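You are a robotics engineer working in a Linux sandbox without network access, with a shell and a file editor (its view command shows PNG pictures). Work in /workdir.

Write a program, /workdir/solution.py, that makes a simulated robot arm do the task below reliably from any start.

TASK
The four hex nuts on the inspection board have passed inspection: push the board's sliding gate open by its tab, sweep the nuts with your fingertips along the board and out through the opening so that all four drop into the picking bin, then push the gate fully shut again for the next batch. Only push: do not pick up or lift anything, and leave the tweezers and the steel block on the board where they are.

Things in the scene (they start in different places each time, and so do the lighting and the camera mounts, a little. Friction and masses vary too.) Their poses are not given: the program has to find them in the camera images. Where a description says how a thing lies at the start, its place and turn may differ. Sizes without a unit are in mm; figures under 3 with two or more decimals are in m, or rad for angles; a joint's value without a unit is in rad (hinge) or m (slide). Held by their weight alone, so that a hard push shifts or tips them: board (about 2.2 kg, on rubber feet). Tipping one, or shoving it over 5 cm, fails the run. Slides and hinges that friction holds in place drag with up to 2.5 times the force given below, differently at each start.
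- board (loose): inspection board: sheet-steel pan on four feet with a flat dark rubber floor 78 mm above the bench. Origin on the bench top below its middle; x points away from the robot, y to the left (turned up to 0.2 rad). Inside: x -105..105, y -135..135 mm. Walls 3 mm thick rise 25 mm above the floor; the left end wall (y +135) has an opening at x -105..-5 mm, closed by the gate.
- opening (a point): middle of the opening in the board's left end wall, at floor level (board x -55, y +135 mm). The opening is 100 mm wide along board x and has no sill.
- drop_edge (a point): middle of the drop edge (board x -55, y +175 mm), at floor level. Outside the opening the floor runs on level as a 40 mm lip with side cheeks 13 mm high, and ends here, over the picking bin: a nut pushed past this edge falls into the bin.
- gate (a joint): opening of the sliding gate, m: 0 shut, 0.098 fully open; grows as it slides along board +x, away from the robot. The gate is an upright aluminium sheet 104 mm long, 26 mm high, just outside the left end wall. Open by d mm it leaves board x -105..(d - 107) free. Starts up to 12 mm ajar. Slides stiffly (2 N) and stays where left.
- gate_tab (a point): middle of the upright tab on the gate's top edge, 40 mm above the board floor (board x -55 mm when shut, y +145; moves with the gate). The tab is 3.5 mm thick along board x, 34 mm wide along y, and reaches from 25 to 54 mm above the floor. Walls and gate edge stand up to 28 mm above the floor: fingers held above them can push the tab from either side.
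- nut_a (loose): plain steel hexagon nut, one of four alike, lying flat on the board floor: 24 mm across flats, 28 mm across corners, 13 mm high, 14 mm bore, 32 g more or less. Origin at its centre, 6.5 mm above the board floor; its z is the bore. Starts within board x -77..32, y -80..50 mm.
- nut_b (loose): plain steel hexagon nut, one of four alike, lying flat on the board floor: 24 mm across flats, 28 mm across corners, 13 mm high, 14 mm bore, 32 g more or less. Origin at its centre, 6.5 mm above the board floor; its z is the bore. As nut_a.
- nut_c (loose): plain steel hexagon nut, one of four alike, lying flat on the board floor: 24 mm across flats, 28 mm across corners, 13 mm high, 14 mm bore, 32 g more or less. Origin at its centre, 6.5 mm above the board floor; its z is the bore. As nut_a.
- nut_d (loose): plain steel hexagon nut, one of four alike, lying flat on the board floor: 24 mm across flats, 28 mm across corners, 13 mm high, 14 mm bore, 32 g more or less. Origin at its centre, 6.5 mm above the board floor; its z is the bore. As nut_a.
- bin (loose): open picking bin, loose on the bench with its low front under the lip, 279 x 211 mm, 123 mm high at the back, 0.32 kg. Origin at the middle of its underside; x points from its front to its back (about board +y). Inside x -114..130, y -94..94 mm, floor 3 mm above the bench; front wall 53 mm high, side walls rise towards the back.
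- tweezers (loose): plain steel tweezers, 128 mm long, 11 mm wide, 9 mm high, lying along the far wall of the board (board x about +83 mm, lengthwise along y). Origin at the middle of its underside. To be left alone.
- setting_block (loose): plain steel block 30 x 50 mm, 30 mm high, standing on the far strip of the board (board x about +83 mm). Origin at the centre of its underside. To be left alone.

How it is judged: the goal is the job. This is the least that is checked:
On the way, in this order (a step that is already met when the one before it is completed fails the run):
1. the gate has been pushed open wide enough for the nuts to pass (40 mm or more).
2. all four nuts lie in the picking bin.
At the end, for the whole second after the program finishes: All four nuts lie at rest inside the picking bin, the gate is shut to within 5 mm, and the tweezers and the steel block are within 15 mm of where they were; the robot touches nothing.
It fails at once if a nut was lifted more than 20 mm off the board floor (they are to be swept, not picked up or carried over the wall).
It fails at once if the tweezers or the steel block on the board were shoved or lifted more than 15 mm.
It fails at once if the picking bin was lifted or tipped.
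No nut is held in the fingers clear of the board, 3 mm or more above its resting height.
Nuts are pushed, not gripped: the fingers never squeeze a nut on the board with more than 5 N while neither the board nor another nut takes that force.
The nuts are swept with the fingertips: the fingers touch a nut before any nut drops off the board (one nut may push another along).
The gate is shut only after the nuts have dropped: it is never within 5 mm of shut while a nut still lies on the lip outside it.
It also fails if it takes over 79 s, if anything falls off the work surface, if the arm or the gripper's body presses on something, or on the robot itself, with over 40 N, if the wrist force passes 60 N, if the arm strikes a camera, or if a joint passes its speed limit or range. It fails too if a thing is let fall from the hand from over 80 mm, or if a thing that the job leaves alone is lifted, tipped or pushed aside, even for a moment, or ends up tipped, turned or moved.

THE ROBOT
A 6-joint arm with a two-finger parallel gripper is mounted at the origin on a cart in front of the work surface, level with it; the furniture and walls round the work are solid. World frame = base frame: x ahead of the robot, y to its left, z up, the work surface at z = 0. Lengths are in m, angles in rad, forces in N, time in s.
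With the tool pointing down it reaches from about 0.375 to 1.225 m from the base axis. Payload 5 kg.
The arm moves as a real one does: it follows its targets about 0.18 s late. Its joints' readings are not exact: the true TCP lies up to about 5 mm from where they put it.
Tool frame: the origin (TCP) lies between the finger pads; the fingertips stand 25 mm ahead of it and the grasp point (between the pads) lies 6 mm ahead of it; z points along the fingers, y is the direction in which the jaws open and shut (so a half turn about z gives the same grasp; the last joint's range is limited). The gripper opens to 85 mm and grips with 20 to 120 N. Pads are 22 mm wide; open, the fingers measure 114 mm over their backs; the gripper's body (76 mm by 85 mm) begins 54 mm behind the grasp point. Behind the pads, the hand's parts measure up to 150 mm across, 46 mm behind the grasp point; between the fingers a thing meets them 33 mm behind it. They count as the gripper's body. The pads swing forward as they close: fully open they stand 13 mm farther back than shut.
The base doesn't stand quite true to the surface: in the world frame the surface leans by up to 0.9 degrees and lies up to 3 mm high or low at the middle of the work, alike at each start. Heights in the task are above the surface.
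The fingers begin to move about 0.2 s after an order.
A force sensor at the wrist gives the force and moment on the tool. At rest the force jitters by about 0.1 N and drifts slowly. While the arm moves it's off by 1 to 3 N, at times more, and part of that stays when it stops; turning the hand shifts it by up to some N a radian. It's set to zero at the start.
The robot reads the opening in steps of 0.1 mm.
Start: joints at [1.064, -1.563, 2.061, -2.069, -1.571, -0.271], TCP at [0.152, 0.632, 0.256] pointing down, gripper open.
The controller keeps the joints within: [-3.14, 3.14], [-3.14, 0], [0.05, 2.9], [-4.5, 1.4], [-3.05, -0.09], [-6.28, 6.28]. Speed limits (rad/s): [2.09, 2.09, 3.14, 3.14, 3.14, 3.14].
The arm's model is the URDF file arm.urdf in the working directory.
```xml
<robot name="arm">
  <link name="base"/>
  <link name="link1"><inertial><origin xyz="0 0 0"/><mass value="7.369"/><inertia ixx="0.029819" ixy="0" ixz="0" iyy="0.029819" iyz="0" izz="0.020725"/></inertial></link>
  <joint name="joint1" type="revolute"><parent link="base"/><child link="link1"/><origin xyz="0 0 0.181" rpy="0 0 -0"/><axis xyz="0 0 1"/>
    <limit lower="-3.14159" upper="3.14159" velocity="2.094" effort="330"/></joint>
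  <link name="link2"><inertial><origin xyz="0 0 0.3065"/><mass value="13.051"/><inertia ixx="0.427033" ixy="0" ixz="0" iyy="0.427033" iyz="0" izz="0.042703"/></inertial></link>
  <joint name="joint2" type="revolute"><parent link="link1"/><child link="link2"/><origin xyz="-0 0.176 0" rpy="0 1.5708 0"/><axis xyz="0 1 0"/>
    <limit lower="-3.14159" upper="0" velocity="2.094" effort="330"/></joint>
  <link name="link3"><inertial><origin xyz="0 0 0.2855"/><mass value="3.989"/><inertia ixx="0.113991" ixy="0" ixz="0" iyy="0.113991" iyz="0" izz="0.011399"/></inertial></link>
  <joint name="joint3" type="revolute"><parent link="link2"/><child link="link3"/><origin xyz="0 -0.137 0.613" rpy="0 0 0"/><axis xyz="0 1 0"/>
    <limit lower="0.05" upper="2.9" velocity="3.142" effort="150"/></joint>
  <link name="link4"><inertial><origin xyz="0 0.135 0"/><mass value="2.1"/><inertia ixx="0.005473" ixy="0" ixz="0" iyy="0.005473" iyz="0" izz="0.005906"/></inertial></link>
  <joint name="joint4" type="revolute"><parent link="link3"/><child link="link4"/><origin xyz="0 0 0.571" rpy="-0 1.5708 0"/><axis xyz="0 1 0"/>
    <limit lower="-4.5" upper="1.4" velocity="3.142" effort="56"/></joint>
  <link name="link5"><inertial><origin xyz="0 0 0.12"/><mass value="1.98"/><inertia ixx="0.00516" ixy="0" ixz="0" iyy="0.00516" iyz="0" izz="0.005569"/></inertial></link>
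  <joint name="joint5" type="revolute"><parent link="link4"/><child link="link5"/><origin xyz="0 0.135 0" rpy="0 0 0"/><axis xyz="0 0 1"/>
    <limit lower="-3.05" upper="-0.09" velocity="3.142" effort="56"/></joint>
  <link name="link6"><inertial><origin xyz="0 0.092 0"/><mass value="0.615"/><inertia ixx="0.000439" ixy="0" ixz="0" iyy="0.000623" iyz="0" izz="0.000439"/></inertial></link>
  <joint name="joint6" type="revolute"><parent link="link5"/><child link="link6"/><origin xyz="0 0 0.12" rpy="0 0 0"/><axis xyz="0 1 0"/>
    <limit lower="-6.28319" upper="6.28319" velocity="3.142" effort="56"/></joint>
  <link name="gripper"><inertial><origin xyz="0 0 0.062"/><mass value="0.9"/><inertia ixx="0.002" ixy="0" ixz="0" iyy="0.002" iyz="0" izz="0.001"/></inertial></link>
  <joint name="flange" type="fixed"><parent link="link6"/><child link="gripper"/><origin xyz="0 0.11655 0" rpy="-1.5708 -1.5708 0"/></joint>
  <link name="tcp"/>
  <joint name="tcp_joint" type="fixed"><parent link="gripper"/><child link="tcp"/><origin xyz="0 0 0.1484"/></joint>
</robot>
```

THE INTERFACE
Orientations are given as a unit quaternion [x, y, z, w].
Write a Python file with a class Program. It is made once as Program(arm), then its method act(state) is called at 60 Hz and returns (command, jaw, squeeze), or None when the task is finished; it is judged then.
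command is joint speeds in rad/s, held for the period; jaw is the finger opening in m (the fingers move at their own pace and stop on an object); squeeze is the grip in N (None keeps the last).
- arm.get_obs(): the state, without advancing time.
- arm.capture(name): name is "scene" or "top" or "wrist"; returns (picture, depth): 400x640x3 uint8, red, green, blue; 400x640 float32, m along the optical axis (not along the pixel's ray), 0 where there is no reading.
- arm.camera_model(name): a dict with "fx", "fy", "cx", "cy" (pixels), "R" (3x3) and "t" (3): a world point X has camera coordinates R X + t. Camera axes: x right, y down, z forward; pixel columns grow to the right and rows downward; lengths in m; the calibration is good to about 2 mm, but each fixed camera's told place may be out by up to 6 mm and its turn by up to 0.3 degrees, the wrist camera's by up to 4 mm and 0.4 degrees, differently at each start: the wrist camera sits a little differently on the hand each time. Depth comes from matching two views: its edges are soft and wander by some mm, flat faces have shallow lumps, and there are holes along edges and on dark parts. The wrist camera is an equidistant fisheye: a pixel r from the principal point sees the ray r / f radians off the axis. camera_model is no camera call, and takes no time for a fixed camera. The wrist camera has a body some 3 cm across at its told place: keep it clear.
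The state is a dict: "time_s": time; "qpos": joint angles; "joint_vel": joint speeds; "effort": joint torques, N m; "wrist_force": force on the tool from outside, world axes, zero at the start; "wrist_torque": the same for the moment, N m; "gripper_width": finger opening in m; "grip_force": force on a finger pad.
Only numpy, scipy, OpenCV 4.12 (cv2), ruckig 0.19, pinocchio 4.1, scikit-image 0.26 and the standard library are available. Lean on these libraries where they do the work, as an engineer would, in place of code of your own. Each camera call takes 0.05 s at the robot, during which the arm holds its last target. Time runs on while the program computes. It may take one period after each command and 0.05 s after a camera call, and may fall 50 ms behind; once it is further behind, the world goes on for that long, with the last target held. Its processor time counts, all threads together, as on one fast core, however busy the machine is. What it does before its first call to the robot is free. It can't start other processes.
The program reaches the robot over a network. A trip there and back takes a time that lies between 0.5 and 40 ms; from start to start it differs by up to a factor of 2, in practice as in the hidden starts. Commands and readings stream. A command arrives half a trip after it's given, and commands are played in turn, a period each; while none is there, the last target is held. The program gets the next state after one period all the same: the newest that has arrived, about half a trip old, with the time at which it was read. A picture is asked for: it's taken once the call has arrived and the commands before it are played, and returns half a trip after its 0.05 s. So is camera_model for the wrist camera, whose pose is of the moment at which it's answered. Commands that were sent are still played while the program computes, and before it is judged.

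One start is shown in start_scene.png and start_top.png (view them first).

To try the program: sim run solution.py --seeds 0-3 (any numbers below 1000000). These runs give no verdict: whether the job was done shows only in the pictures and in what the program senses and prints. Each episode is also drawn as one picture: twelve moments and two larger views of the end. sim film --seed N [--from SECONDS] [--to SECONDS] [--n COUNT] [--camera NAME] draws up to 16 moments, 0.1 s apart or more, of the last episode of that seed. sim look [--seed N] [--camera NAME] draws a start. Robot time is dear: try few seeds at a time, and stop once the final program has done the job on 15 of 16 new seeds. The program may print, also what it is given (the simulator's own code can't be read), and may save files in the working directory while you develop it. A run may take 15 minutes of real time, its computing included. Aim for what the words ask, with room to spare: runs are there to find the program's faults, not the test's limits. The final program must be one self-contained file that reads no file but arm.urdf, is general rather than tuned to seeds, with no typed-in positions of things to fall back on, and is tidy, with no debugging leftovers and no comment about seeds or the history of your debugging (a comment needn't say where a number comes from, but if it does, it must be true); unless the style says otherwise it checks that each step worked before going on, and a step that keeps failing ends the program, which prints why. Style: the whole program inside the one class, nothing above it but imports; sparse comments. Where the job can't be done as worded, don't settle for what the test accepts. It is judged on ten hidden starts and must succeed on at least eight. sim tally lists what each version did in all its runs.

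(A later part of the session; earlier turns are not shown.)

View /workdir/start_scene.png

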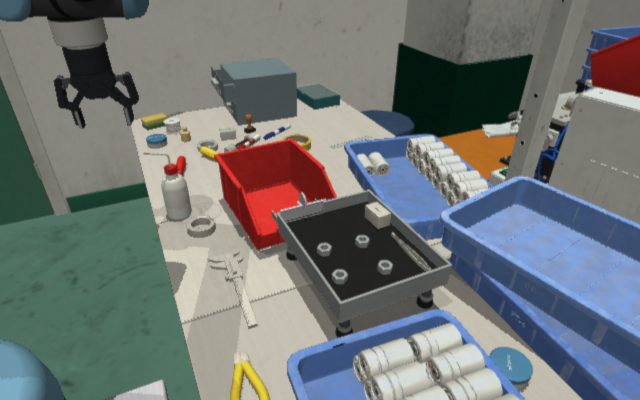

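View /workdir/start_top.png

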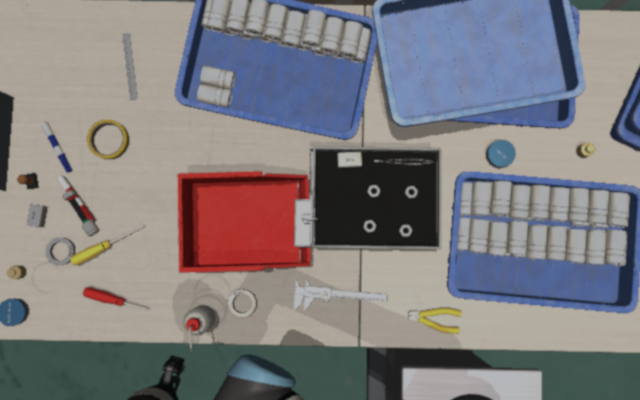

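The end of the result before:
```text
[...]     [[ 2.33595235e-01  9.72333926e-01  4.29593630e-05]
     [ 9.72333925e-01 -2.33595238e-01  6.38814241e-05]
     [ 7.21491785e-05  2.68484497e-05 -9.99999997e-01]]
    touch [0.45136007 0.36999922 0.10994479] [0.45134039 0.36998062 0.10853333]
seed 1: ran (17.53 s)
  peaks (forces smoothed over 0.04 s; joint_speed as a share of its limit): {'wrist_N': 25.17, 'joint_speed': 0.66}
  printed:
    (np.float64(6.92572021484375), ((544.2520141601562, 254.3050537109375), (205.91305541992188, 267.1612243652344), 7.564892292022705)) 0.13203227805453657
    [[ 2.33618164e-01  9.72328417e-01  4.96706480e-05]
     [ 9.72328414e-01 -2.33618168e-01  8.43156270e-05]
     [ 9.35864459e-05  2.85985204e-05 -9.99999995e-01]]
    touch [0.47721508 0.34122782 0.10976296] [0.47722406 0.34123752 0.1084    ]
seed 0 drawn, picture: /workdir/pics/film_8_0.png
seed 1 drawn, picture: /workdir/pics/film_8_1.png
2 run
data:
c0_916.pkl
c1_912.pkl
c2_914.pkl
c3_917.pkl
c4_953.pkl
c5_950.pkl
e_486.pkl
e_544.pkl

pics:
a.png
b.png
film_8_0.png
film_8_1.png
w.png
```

```bash
cd /workdir; cat > dev/v2.py <<'E'
import pickle,glob,numpy as np,cv2
for t in (486,544):
    S,L=pickle.load(open(f'data/e_{t}.pkl','rb'))
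    rows=[]
    for n in ('high','mid','gate','bin','low','rot'):
        im,dp=S[n]['w'];m=S[n]['m']
        v,u=np.mgrid[:400,:640];a=(u-m['cx'])/m['fx'];b=(v-m['cy'])/m['fy'];r=np.hypot(a,b);k=np.tan(r)/r
        P=(np.stack([a*k*dp,b*k*dp,dp],-1)-m['t'])@m['R']
        z=cv2.applyColorMap(np.clip((P[...,2]-.06)/.08*255,0,255).astype('u1'),cv2.COLORMAP_TURBO);z[dp==0]=0
        rows.append(np.hstack([im[...,::-1],z,S[n]['sc'][0][...,::-1]]))
        p,R=S[n]['pose'];print(n,S[n]['gw'],R.T@(-m['R'].T@m['t']-p))
    cv2.imwrite(f'pics/a{t}.png',np.vstack(rows[:3]));cv2.imwrite(f'pics/b{t}.png',np.vstack(rows[3:]))
    i=np.argmax(L[:,9]);np.set_printoptions(precision=4,suppress=True,linewidth=150);print(L[i-16:i+14][:,[0,3,6,7,8,9]])
    print(L[::20][:,[0,1,2,3,4,5,6,7,8,9,10]])
E
python3 dev/v2.py | head -100
```

View /workdir/pics/a486.png

View /workdir/pics/b486.png

View /workdir/pics/film_8_0.png

```text
high 0.015984 [ 0.07369822  0.02250956 -0.11724295]
mid 0.015984 [ 0.07369386  0.0225226  -0.11724169]
gate 0.015984 [ 0.0737104   0.02251975 -0.11725131]
bin 0.015984 [ 0.07372511  0.02249737 -0.11723147]
low 0.015984 [ 0.07369926  0.02251882 -0.11723696]
rot 0.015984 [ 0.07370099  0.02250579 -0.11724739]
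[[ 12.0417   0.1099   0.1112  -0.0641   0.0194  -0.1733]
 [ 12.0583   0.1097   0.1111   0.1144   0.2558  -0.2694]
 [ 12.075    0.1096   0.111    0.0504   0.2745  -0.2069]
 [ 12.0917   0.1095   0.1109   0.2471   0.2122  -0.0513]
 [ 12.1083   0.1093   0.1107   0.0951   0.0488  -0.024 ]
 [ 12.125    0.1092   0.1106   0.1562  -0.0221  -0.0486]
 [ 12.1417   0.1091   0.1104   0.0645   0.0792  -0.2142]
 [ 12.1583   0.1089   0.1103  -0.0355   0.304   -0.1736]
 [ 12.175    0.1088   0.1102  -0.0409  -0.0156  -0.2689]
 [ 12.1917   0.1087   0.1101  -0.0252   0.068   -0.0852]
 [ 12.2083   0.1085   0.1099  -2.5953  -0.838    7.3506]
 [ 12.225    0.1085   0.1099  -5.3297  -2.1925  12.0952]
 [ 12.2417   0.1086   0.1098  -7.509   -3.4719  16.2831]
 [ 12.2583   0.1087   0.1098  -9.4311  -4.3519  20.1582]
 [ 12.275    0.109    0.1097 -11.157   -5.375   23.0091]
 [ 12.2917   0.1093   0.1097 -12.4938  -5.9517  25.3151]
 [ 12.3083   0.1098   0.1097 -13.2072  -6.3355  26.5589]
 [ 12.325    0.1103   0.1097 -13.3031  -6.3526  26.3333]
 [ 12.3417   0.1109   0.1097 -12.6053  -6.1987  24.7769]
 [ 12.3583   0.1115   0.1097 -11.2494  -5.5366  21.494 ]
 [ 12.375    0.1122   0.1098  -9.2726  -4.2838  16.7424]
 [ 12.3917   0.1127   0.1099  -5.7968  -2.5131  10.1924]
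 [ 12.4083   0.1133   0.11    -3.4936  -1.6556   3.7892]
 [ 12.425    0.1137   0.1101  -0.4157   0.4607  -0.8726]
 [ 12.4417   0.1141   0.1103  -0.4423   0.5248  -0.3839]
 [ 12.4583   0.1143   0.1106  -0.5107   0.4335  -0.3677]
 [ 12.475    0.1145   0.1109  -0.3199   0.3721   0.0103]
 [ 12.4917   0.1145   0.1112   0.0177   0.5653  -0.0237]
 [ 12.5083   0.1145   0.1116   0.0723   0.6598  -0.2018]
 [ 12.525    0.1145   0.1119  -0.09     0.4634  -0.1588]]
[[ 0.      0.1519  0.632   0.2563  0.1519  0.632   0.2563  0.      0.      0.      0.0854]
 [ 0.3833  0.1519  0.632   0.2563  0.1519  0.632   0.2563  0.0289 -0.0924 -0.1052  0.085 ]
 [ 0.8167  0.1531  0.6307  0.2567  0.152   0.6319  0.2564 -0.2442 -0.0567 -0.0142  0.085 ]
 [ 1.15    0.1769  0.6044  0.2638  0.1617  0.6212  0.2592 -0.3587  0.6435 -0.4292  0.0435]
 [ 1.4833  0.2389  0.5362  0.2821  0.205   0.5743  0.272  -0.5417  0.9118 -0.0029  0.016 ]
 [ 1.8167  0.324   0.4425  0.3074  0.281   0.4919  0.2945 -0.4236  0.6219 -0.8459  0.016 ]
 [ 2.15    0.4029  0.3555  0.3308  0.3653  0.3992  0.3194 -0.519   0.569  -0.4447  0.016 ]
 [ 2.4833  0.4501  0.3036  0.3447  0.4294  0.3276  0.3385 -0.0029 -0.7046 -0.429   0.016 ]
 [ 2.8167  0.4611  0.2915  0.348   0.4574  0.2958  0.3469  0.2286 -0.2495 -0.0484  0.016 ]
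 [ 3.15    0.4611  0.2915  0.348   0.4609  0.2917  0.348   0.2275  0.177  -0.6288  0.016 ]
 [ 3.5917  0.4611  0.2915  0.3455  0.4611  0.2915  0.3479 -0.0274  0.3747 -0.1294  0.016 ]
 [ 3.925   0.4611  0.2915  0.3023  0.4613  0.2916  0.3271 -0.6799  0.4874  0.2159  0.016 ]
 [ 4.2583  0.4611  0.2915  0.278   0.4611  0.2915  0.2856  0.303  -0.4278 -0.5826  0.016 ]
 [ 4.5917  0.4611  0.2915  0.278   0.4611  0.2915  0.2783 -0.0868  0.1321 -0.1714  0.016 ]
 [ 5.025   0.4608  0.2948  0.2752  0.4611  0.2918  0.2779 -0.363  -0.1568  0.0617  0.016 ]
 [ 5.3583  0.4577  0.3381  0.238   0.4599  0.3128  0.26   -0.1881 -0.3252  0.9154  0.016 ]
 [ 5.6917  0.4545  0.3814  0.2008  0.4563  0.3628  0.2168 -0.1162  0.5452  0.1041  0.016 ]
 [ 6.025   0.4543  0.3847  0.198   0.4544  0.3834  0.199  -0.2128  0.6168 -0.1008  0.016 ]
 [ 6.3583  0.4543  0.3847  0.198   0.4543  0.3847  0.198  -0.0428  0.2656 -0.4011  0.016 ]
 [ 6.8     0.4589  0.4073  0.198   0.4555  0.3907  0.198  -0.8061 -0.7013 -0.2299  0.016 ]
 [ 7.1333  0.4714  0.4699  0.198   0.4654  0.4382  0.1982 -0.6375  0.3135  0.5971  0.016 ]
 [ 7.4667  0.476   0.4925  0.198   0.4747  0.4852  0.1981 -0.0166  0.9329 -0.249   0.016 ]
 [ 7.8     0.476   0.4925  0.198   0.4759  0.4923  0.198   0.2132  0.5631 -0.2764  0.016 ]
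 [ 8.2333  0.476   0.4925  0.198   0.476   0.4925  0.198   0.2516  0.3692 -0.0879  0.016 ]
 [ 8.5667  0.476   0.4925  0.198   0.476   0.4925  0.198   0.1664  0.4    -0.1202  0.    ]
 [ 9.      0.4708  0.4668  0.198   0.4747  0.4857  0.198  -0.2523  0.6281  0.3677  0.0157]
 [ 9.3333  0.4565  0.3957  0.198   0.4641  0.4312  0.1982  0.3773  0.1747 -0.5647  0.016 ]
 [ 9.6667  0.4513  0.37    0.198   0.4532  0.3781  0.1982 -0.4554 -1.2395  0.5064  0.016 ]
 [10.      0.4513  0.37    0.1808  0.4516  0.3703  0.1936 -0.3551  0.165   0.306   0.016 ]
 [10.3333  0.4513  0.37    0.1332  0.4516  0.3701  0.1572  0.138   0.0457 -0.3499  0.016 ]
 [10.6667  0.4513  0.37    0.116   0.4513  0.37    0.1214  0.3211 -0.1976 -0.0178  0.016 ]
 [11.      0.4513  0.37    0.116   0.4513  0.37    0.1162 -0.0496  0.3319 -0.1994  0.016 ]
 [11.4417  0.4513  0.37    0.1147  0.4514  0.37    0.1157 -0.3326  0.0668 -0.2655  0.016 ]
 [11.775   0.4513  0.37    0.112   0.4513  0.37    0.1134 -0.0106  0.1373  0.1165  0.016 ]
 [12.1083  0.4513  0.37    0.1093  0.4514  0.37    0.1107  0.0951  0.0488 -0.024   0.016 ]
 [12.4417  0.4513  0.37    0.1141  0.4513  0.37    0.1103 -0.4423  0.5248 -0.3839  0.016 ]
 [12.775   0.4513  0.37    0.1145  0.4514  0.37    0.1143 -0.1443  0.4015 -0.1848  0.016 ]
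 [13.2083  0.4513  0.37    0.1155  0.4513  0.37    0.1146  0.1371  0.2604 -0.1385  0.016 ]
 [13.5417  0.4513  0.37    0.1573  0.4513  0.3699  0.1306 -0.2739  0.7724 -1.2441  0.016 ]
 [13.875   0.4513  0.37    0.2182  0.4518  0.3702  0.1901 -0.7269  0.6148  0.1807  0.016 ]
 [14.2083  0.4514  0.3697  0.2281  0.4516  0.3701  0.2253 -0.0999  0.1734  0.4798  0.016 ]
 [14.5417  0.4566  0.3545  0.2354  0.4532  0.3646  0.2305 -0.7606  0.3957 -0.5061  0.016 ]
 [14.875   0.4697  0.3158  0.254   0.4628  0.3367  0.244  -1.4579 -0.5071 -0.9661  0.016 ]
 [15.2083  0.4822  0.2787  0.2719  0.4765  0.2964  0.2635 -3.1002 -1.4325  0.2566  0.016 ]
 [15.5417  0.4865  0.2661  0.278   0.4851  0.2707  0.2758 -3.247  -2.6223 -0.0071  0.016 ]
 [15.875   0.4865  0.266   0.278   0.4865  0.2662  0.2779 -3.3035 -1.874   0.0065  0.016 ]]
high 0.015984 [ 0.0737  0.0225 -0.1172]
mid 0.015984 [ 0.0737  0.0225 -0.1172]
gate 0.015984 [ 0.0737  0.0225 -0.1172]
bin 0.015984 [ 0.0737  0.0225 -0.1172]
low 0.015984 [ 0.0737  0.0225 -0.1172]
rot 0.015984 [ 0.0737  0.0225 -0.1172]
[[ 12.0583   0.1097   0.1111   0.6749   0.4465   0.2702]
 [ 12.075    0.1096   0.111    0.7485   0.4122  -0.0829]
 [ 12.0917   0.1095   0.1109   0.8379   0.3197   0.0871]
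 [ 12.1083   0.1093   0.1107   0.5906   0.2624  -0.0603]
 [ 12.125    0.1092   0.1106   0.8883   0.3168  -0.034 ]
 [ 12.1417   0.1091   0.1105   0.5764   0.5139  -0.0247]
 [ 12.1583   0.1089   0.1103   0.8168   0.4979   0.0845]
 [ 12.175    0.1088   0.1102   0.5044   0.4295  -0.02  ]
 [ 12.1917   0.1087   0.11     0.5954   0.6172   0.1859]
 [ 12.2083   0.1085   0.1099   0.6313   0.6504   0.2053]
 [ 12.225    0.1084   0.1098  -0.481    0.3192   4.428 ]
 [ 12.2417   0.1084   0.1097  -2.983   -0.6689   9.8196]
```

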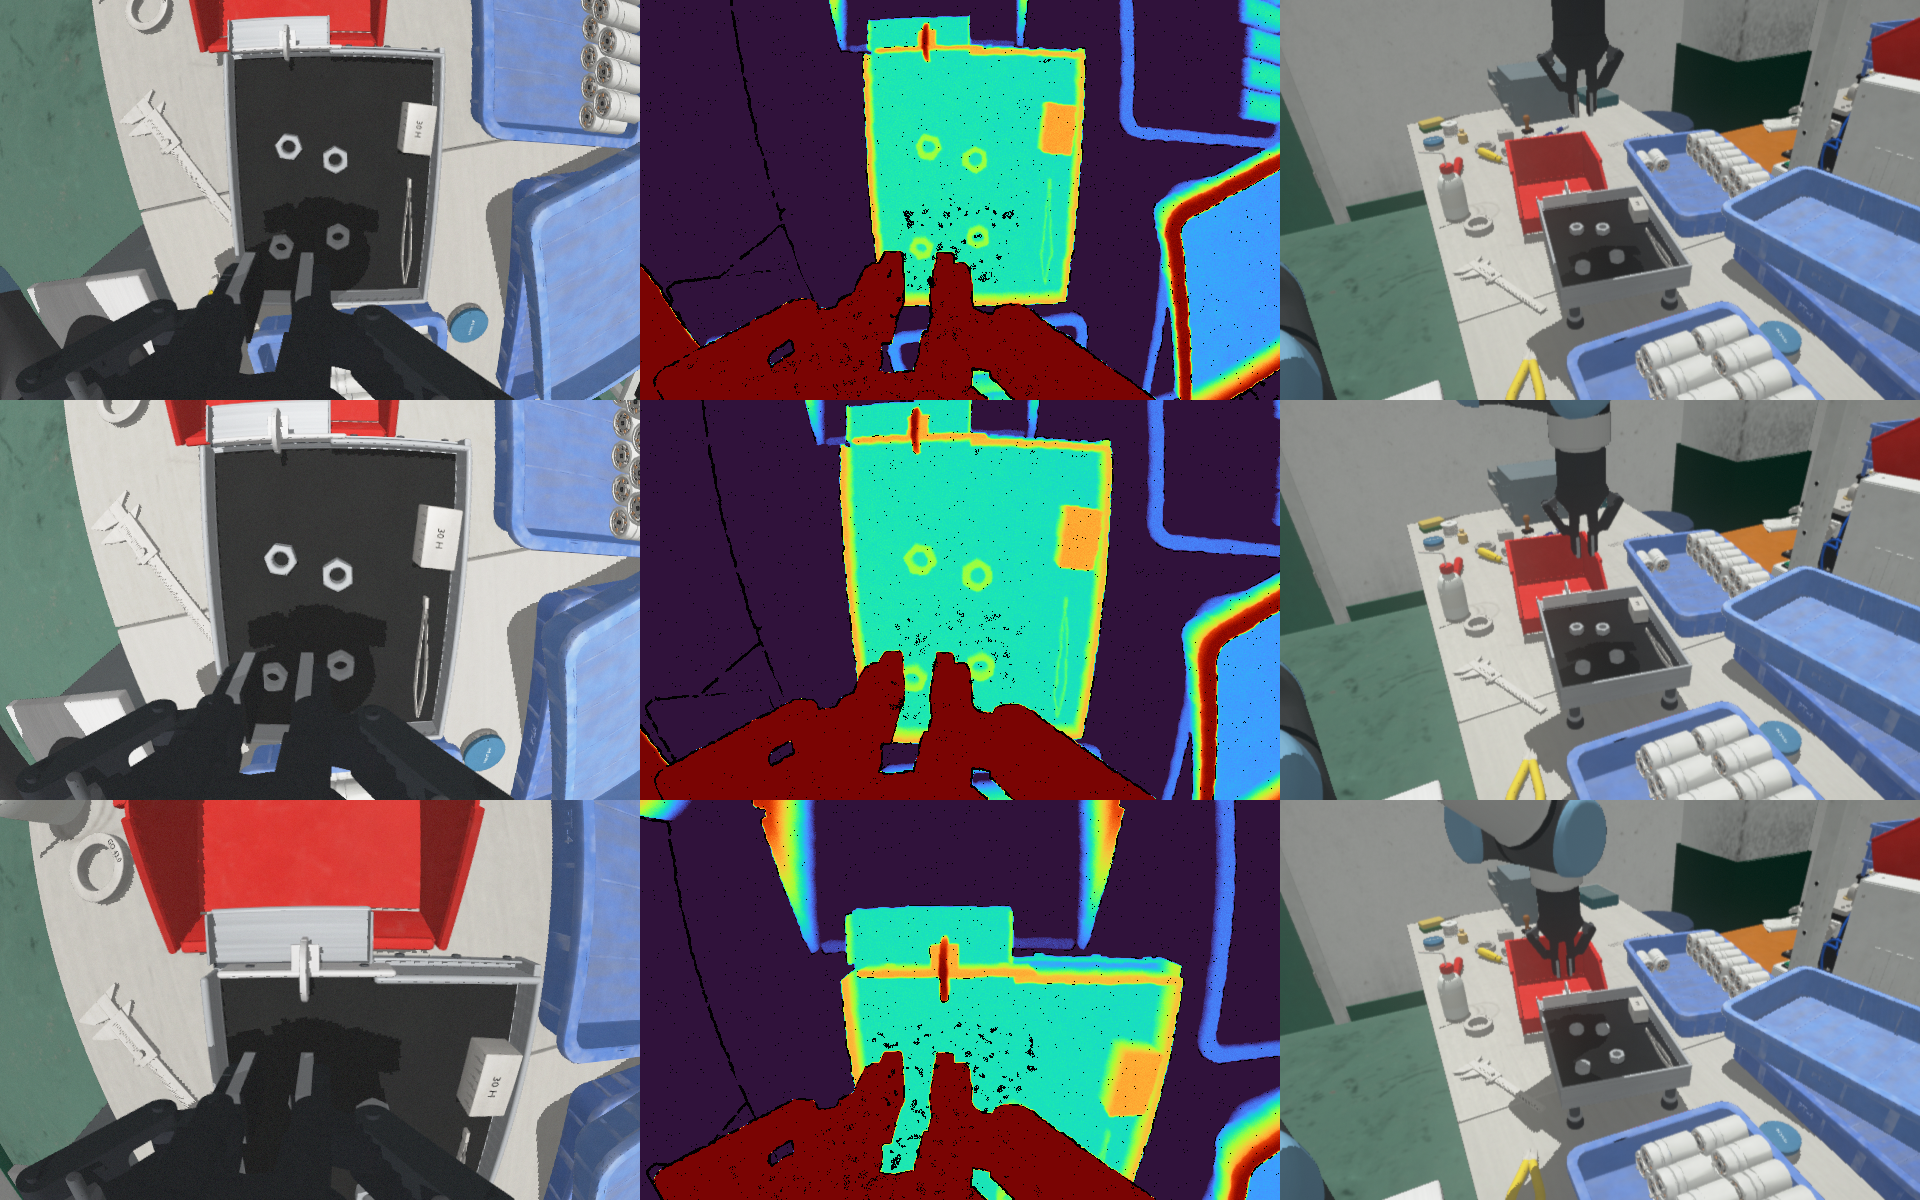

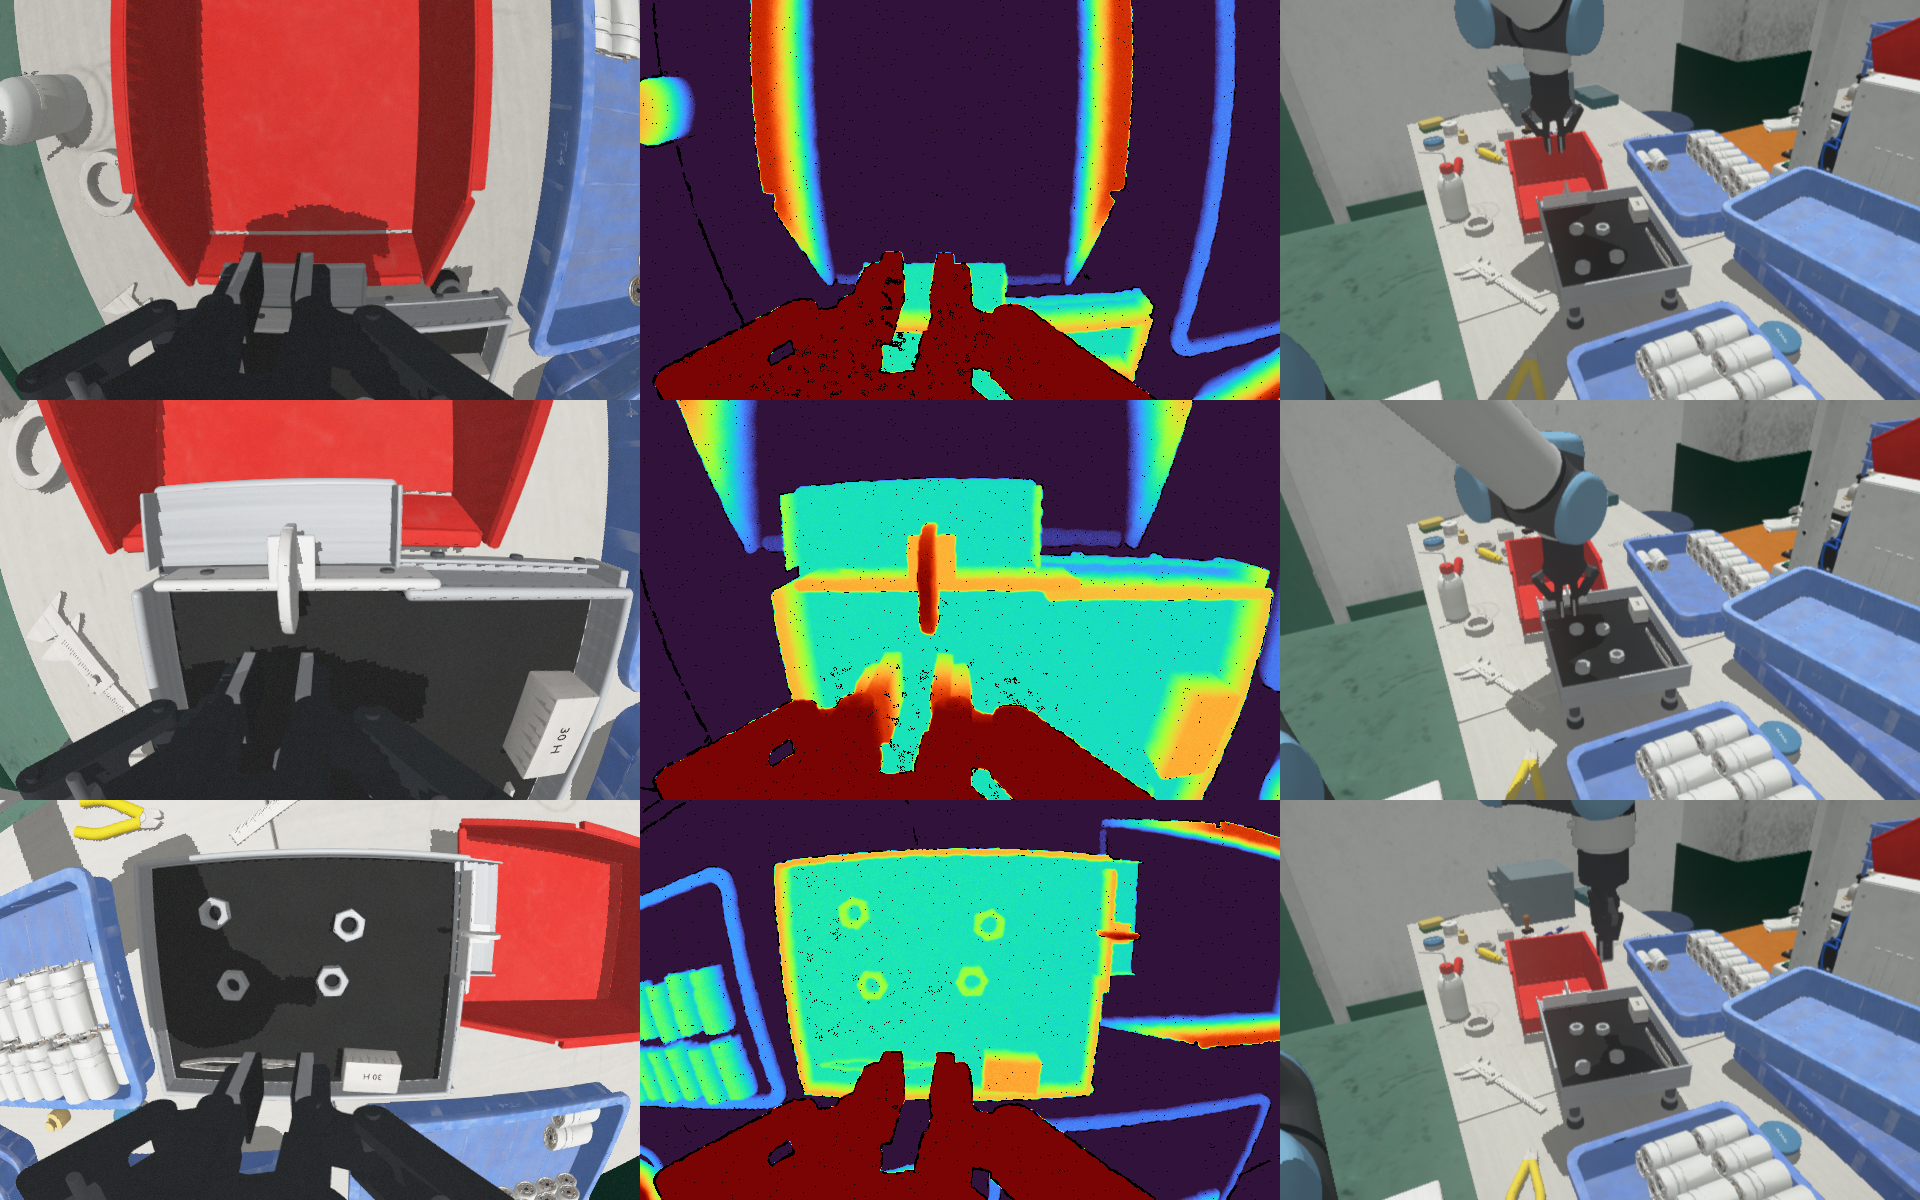

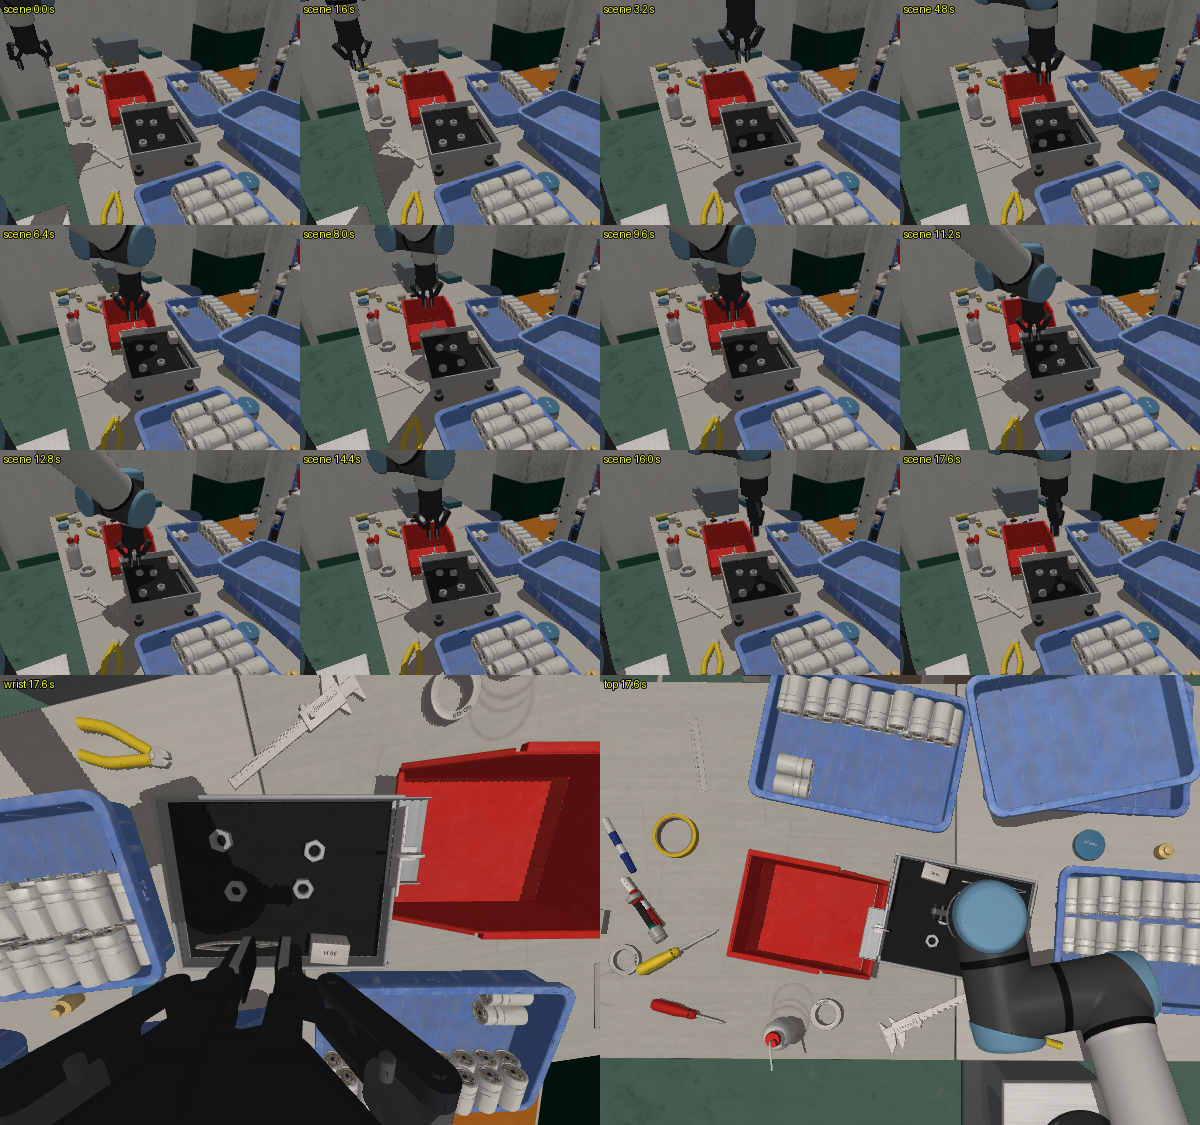

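```bash
cd /workdir; cat > dev/v3.py <<'E'
import pickle,glob,numpy as np,cv2
import matplotlib; matplotlib.use('agg'); import matplotlib.pyplot as plt
np.set_printoptions(precision=4,suppress=True,linewidth=150)
def cloud(im,dp,m):
    v,u=np.mgrid[:400,:640];a=(u-m['cx'])/m['fx'];b=(v-m['cy'])/m['fy'];r=np.hypot(a,b);k=np.tan(r)/r
    return (np.stack([a*k*dp,b*k*dp,dp],-1)-m['t'])@m['R']
fig,ax=plt.subplots(2,4,figsize=(20,11))
for j,t in enumerate((486,544)):
    S,L=pickle.load(open(f'data/e_{t}.pkl','rb'))
    c,yaw=S['board'];Rb=np.array([[np.cos(yaw),-np.sin(yaw),0],[np.sin(yaw),np.cos(yaw),0],[0,0,1]])
    for n in ('high','mid','gate','low','floor','rot'):
        im,dp=S[n]['w'];m=S[n]['m'];P=cloud(im,dp,m)
        B=(P-np.r_[c,0])@Rb
        k=(dp>0)&(abs(B[...,0])<.09)&(abs(B[...,1])<.12)&(abs(B[...,2]-.083)<.008)
        Q=B[k]
        for _ in range(3):
            A=np.c_[Q[:,:2],np.ones(len(Q))];co=np.linalg.lstsq(A,Q[:,2],rcond=None)[0];r=Q[:,2]-A@co;Q=Q[abs(r)<2.5*r.std()]
        print(t,n,co,r.std(),'at touch',co@[-.055,.095,1])
        if n=='mid':
            k=(dp>0)&(B[...,2]>.07)&(B[...,2]<.15)
            ax[j,3].scatter(B[k][:,0],B[k][:,1],c=B[k][:,2],s=1,cmap='turbo');ax[j,3].set_xlim(-.13,.13);ax[j,3].set_ylim(-.15,.19);ax[j,3].grid()
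    n='high';im,dp=S[n]['w'];P=cloud(im,dp,S[n]['m']);p,R=S[n]['pose'];T=((P-p)@R)[(dp>0)&(dp<.2)]*1000
    for a,(i,k,cc) in zip(ax[j],((1,2,0),(0,2,1))):
        a.scatter(T[:,i],T[:,k],c=T[:,cc],s=2,cmap='turbo');a.set_xlim(-40,40);a.set_ylim(-50,35);a.grid()
    ax[j,2].imshow(im[230:330,200:350])
plt.tight_layout();plt.savefig('pics/f.png',dpi=90)
E
python3 dev/v3.py
```

View /workdir/pics/f.png

```text
Traceback (most recent call last):
  File "/workdir/dev/v3.py", line 2, in <module>
    import matplotlib; matplotlib.use('agg'); import matplotlib.pyplot as plt
    ^^^^^^^^^^^^^^^^^
ModuleNotFoundError: No module named 'matplotlib'
```

```text
The path /workdir/pics/f.png does not exist. Please provide a valid path.
```

```bash
cd /workdir; cat > dev/pl.py <<'E'
import numpy as np,cv2
def cloud(im,dp,m):
    v,u=np.mgrid[:400,:640];a=(u-m['cx'])/m['fx'];b=(v-m['cy'])/m['fy'];r=np.hypot(a,b);k=np.tan(r)/r
    return (np.stack([a*k*dp,b*k*dp,dp],-1)-m['t'])@m['R']
def sc(x,y,c,xl,yl,cl,step,S=500):
    im=np.full((S,S,3),255,'u1');f=lambda x,y:(((x-xl[0])/(xl[1]-xl[0])*S),((yl[1]-y)/(yl[1]-yl[0])*S))
    u,v=f(x,y);k=(u>=0)&(u<S-1)&(v>=0)&(v<S-1)
    col=cv2.applyColorMap(np.clip((c[k]-cl[0])/(cl[1]-cl[0])*255,0,255).astype('u1')[:,None],cv2.COLORMAP_TURBO)[:,0]
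    for a in (0,1):
        for b in (0,1): im[v[k].astype(int)+a,u[k].astype(int)+b]=col
    for g in range(-400,400,step):
        a,b=map(int,f(g,g));cv2.line(im,(a,0),(a,S),(150,)*3);cv2.line(im,(0,b),(S,b),(150,)*3)
        cv2.putText(im,str(g),(a,S-4),0,.35,(0,0,0));cv2.putText(im,str(g),(2,b),0,.35,(0,0,0))
    return im
E
cat > dev/v3.py <<'E'
import pickle,glob,numpy as np,cv2
from pl import *
np.set_printoptions(precision=4,suppress=True,linewidth=150)
rows=[]
for j,t in enumerate((486,544)):
    S,L=pickle.load(open(f'data/e_{t}.pkl','rb'));ims=[]
    c,yaw=S['board'];Rb=np.array([[np.cos(yaw),-np.sin(yaw),0],[np.sin(yaw),np.cos(yaw),0],[0,0,1]])
    for n in ('high','mid','gate','low','floor','rot'):
        im,dp=S[n]['w'];m=S[n]['m'];P=cloud(im,dp,m)
        B=(P-np.r_[c,0])@Rb
        k=(dp>0)&(abs(B[...,0])<.09)&(abs(B[...,1])<.12)&(abs(B[...,2]-.083)<.008)
        Q=B[k]
        for _ in range(3):
            A=np.c_[Q[:,:2],np.ones(len(Q))];co=np.linalg.lstsq(A,Q[:,2],rcond=None)[0];r=Q[:,2]-A@co;Q=Q[abs(r)<2.5*r.std()]
        print(t,n,co,r.std(),'at touch',co@[-.055,.095,1])
        if n=='mid':
            k=(dp>0)&(B[...,2]>.07)&(B[...,2]<.15);Q=B[k]*1000
            ims.append(sc(*Q.T,(-160,160),(-140,180),(70,140),20))
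    n='high';im,dp=S[n]['w'];P=cloud(im,dp,S[n]['m']);p,R=S[n]['pose'];T=((P-p)@R)[(dp>0)&(dp<.2)]*1000
    for (i,k,cc) in ((1,2,0),(0,2,1)):
        ims.append(sc(T[:,i],T[:,k],T[:,cc],(-40,40),(-45,35),(-20,20),10))
    ims.append(cv2.resize(im[220:340,210:330,::-1],(500,500),interpolation=0)*2)
    rows.append(np.hstack(ims))
cv2.imwrite('pics/f.png',np.vstack(rows))
E
python3 dev/v3.py
```

View /workdir/pics/f.png

```text
486 high [-0.0072 -0.0031  0.087 ] 0.0007649021784138615 at touch 0.08707917918465108
486 mid [-0.0074 -0.0031  0.0867] 0.000694740793724389 at touch 0.08679109609487684
486 gate [-0.0077 -0.0025  0.0866] 0.0006066098912292761 at touch 0.08674652753809847
486 low [-0.0077 -0.0027  0.0861] 0.0005551152311581741 at touch 0.08621439171577253
486 floor [-0.0077 -0.0028  0.0861] 0.0005504317892786379 at touch 0.08622888074888001
486 rot [-0.0013 -0.0071  0.0867] 0.0006935967840066141 at touch 0.08609000313485375
544 high [-0.0041 -0.0029  0.0865] 0.0007635328796660626 at touch 0.08648834266737523
544 mid [-0.004  -0.0031  0.0862] 0.0006980576239961592 at touch 0.08608194455392332
544 gate [-0.0037 -0.0028  0.0862] 0.0006095598894070635 at touch 0.08612950822384895
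544 low [-0.004  -0.0025  0.0855] 0.0005535738732688249 at touch 0.08552305725475828
544 floor [-0.0039 -0.0024  0.0855] 0.0005531157703672652 at touch 0.08551557890980782
544 rot [-0.001  -0.0024  0.0861] 0.0006895362601347153 at touch 0.08587893622226803
```

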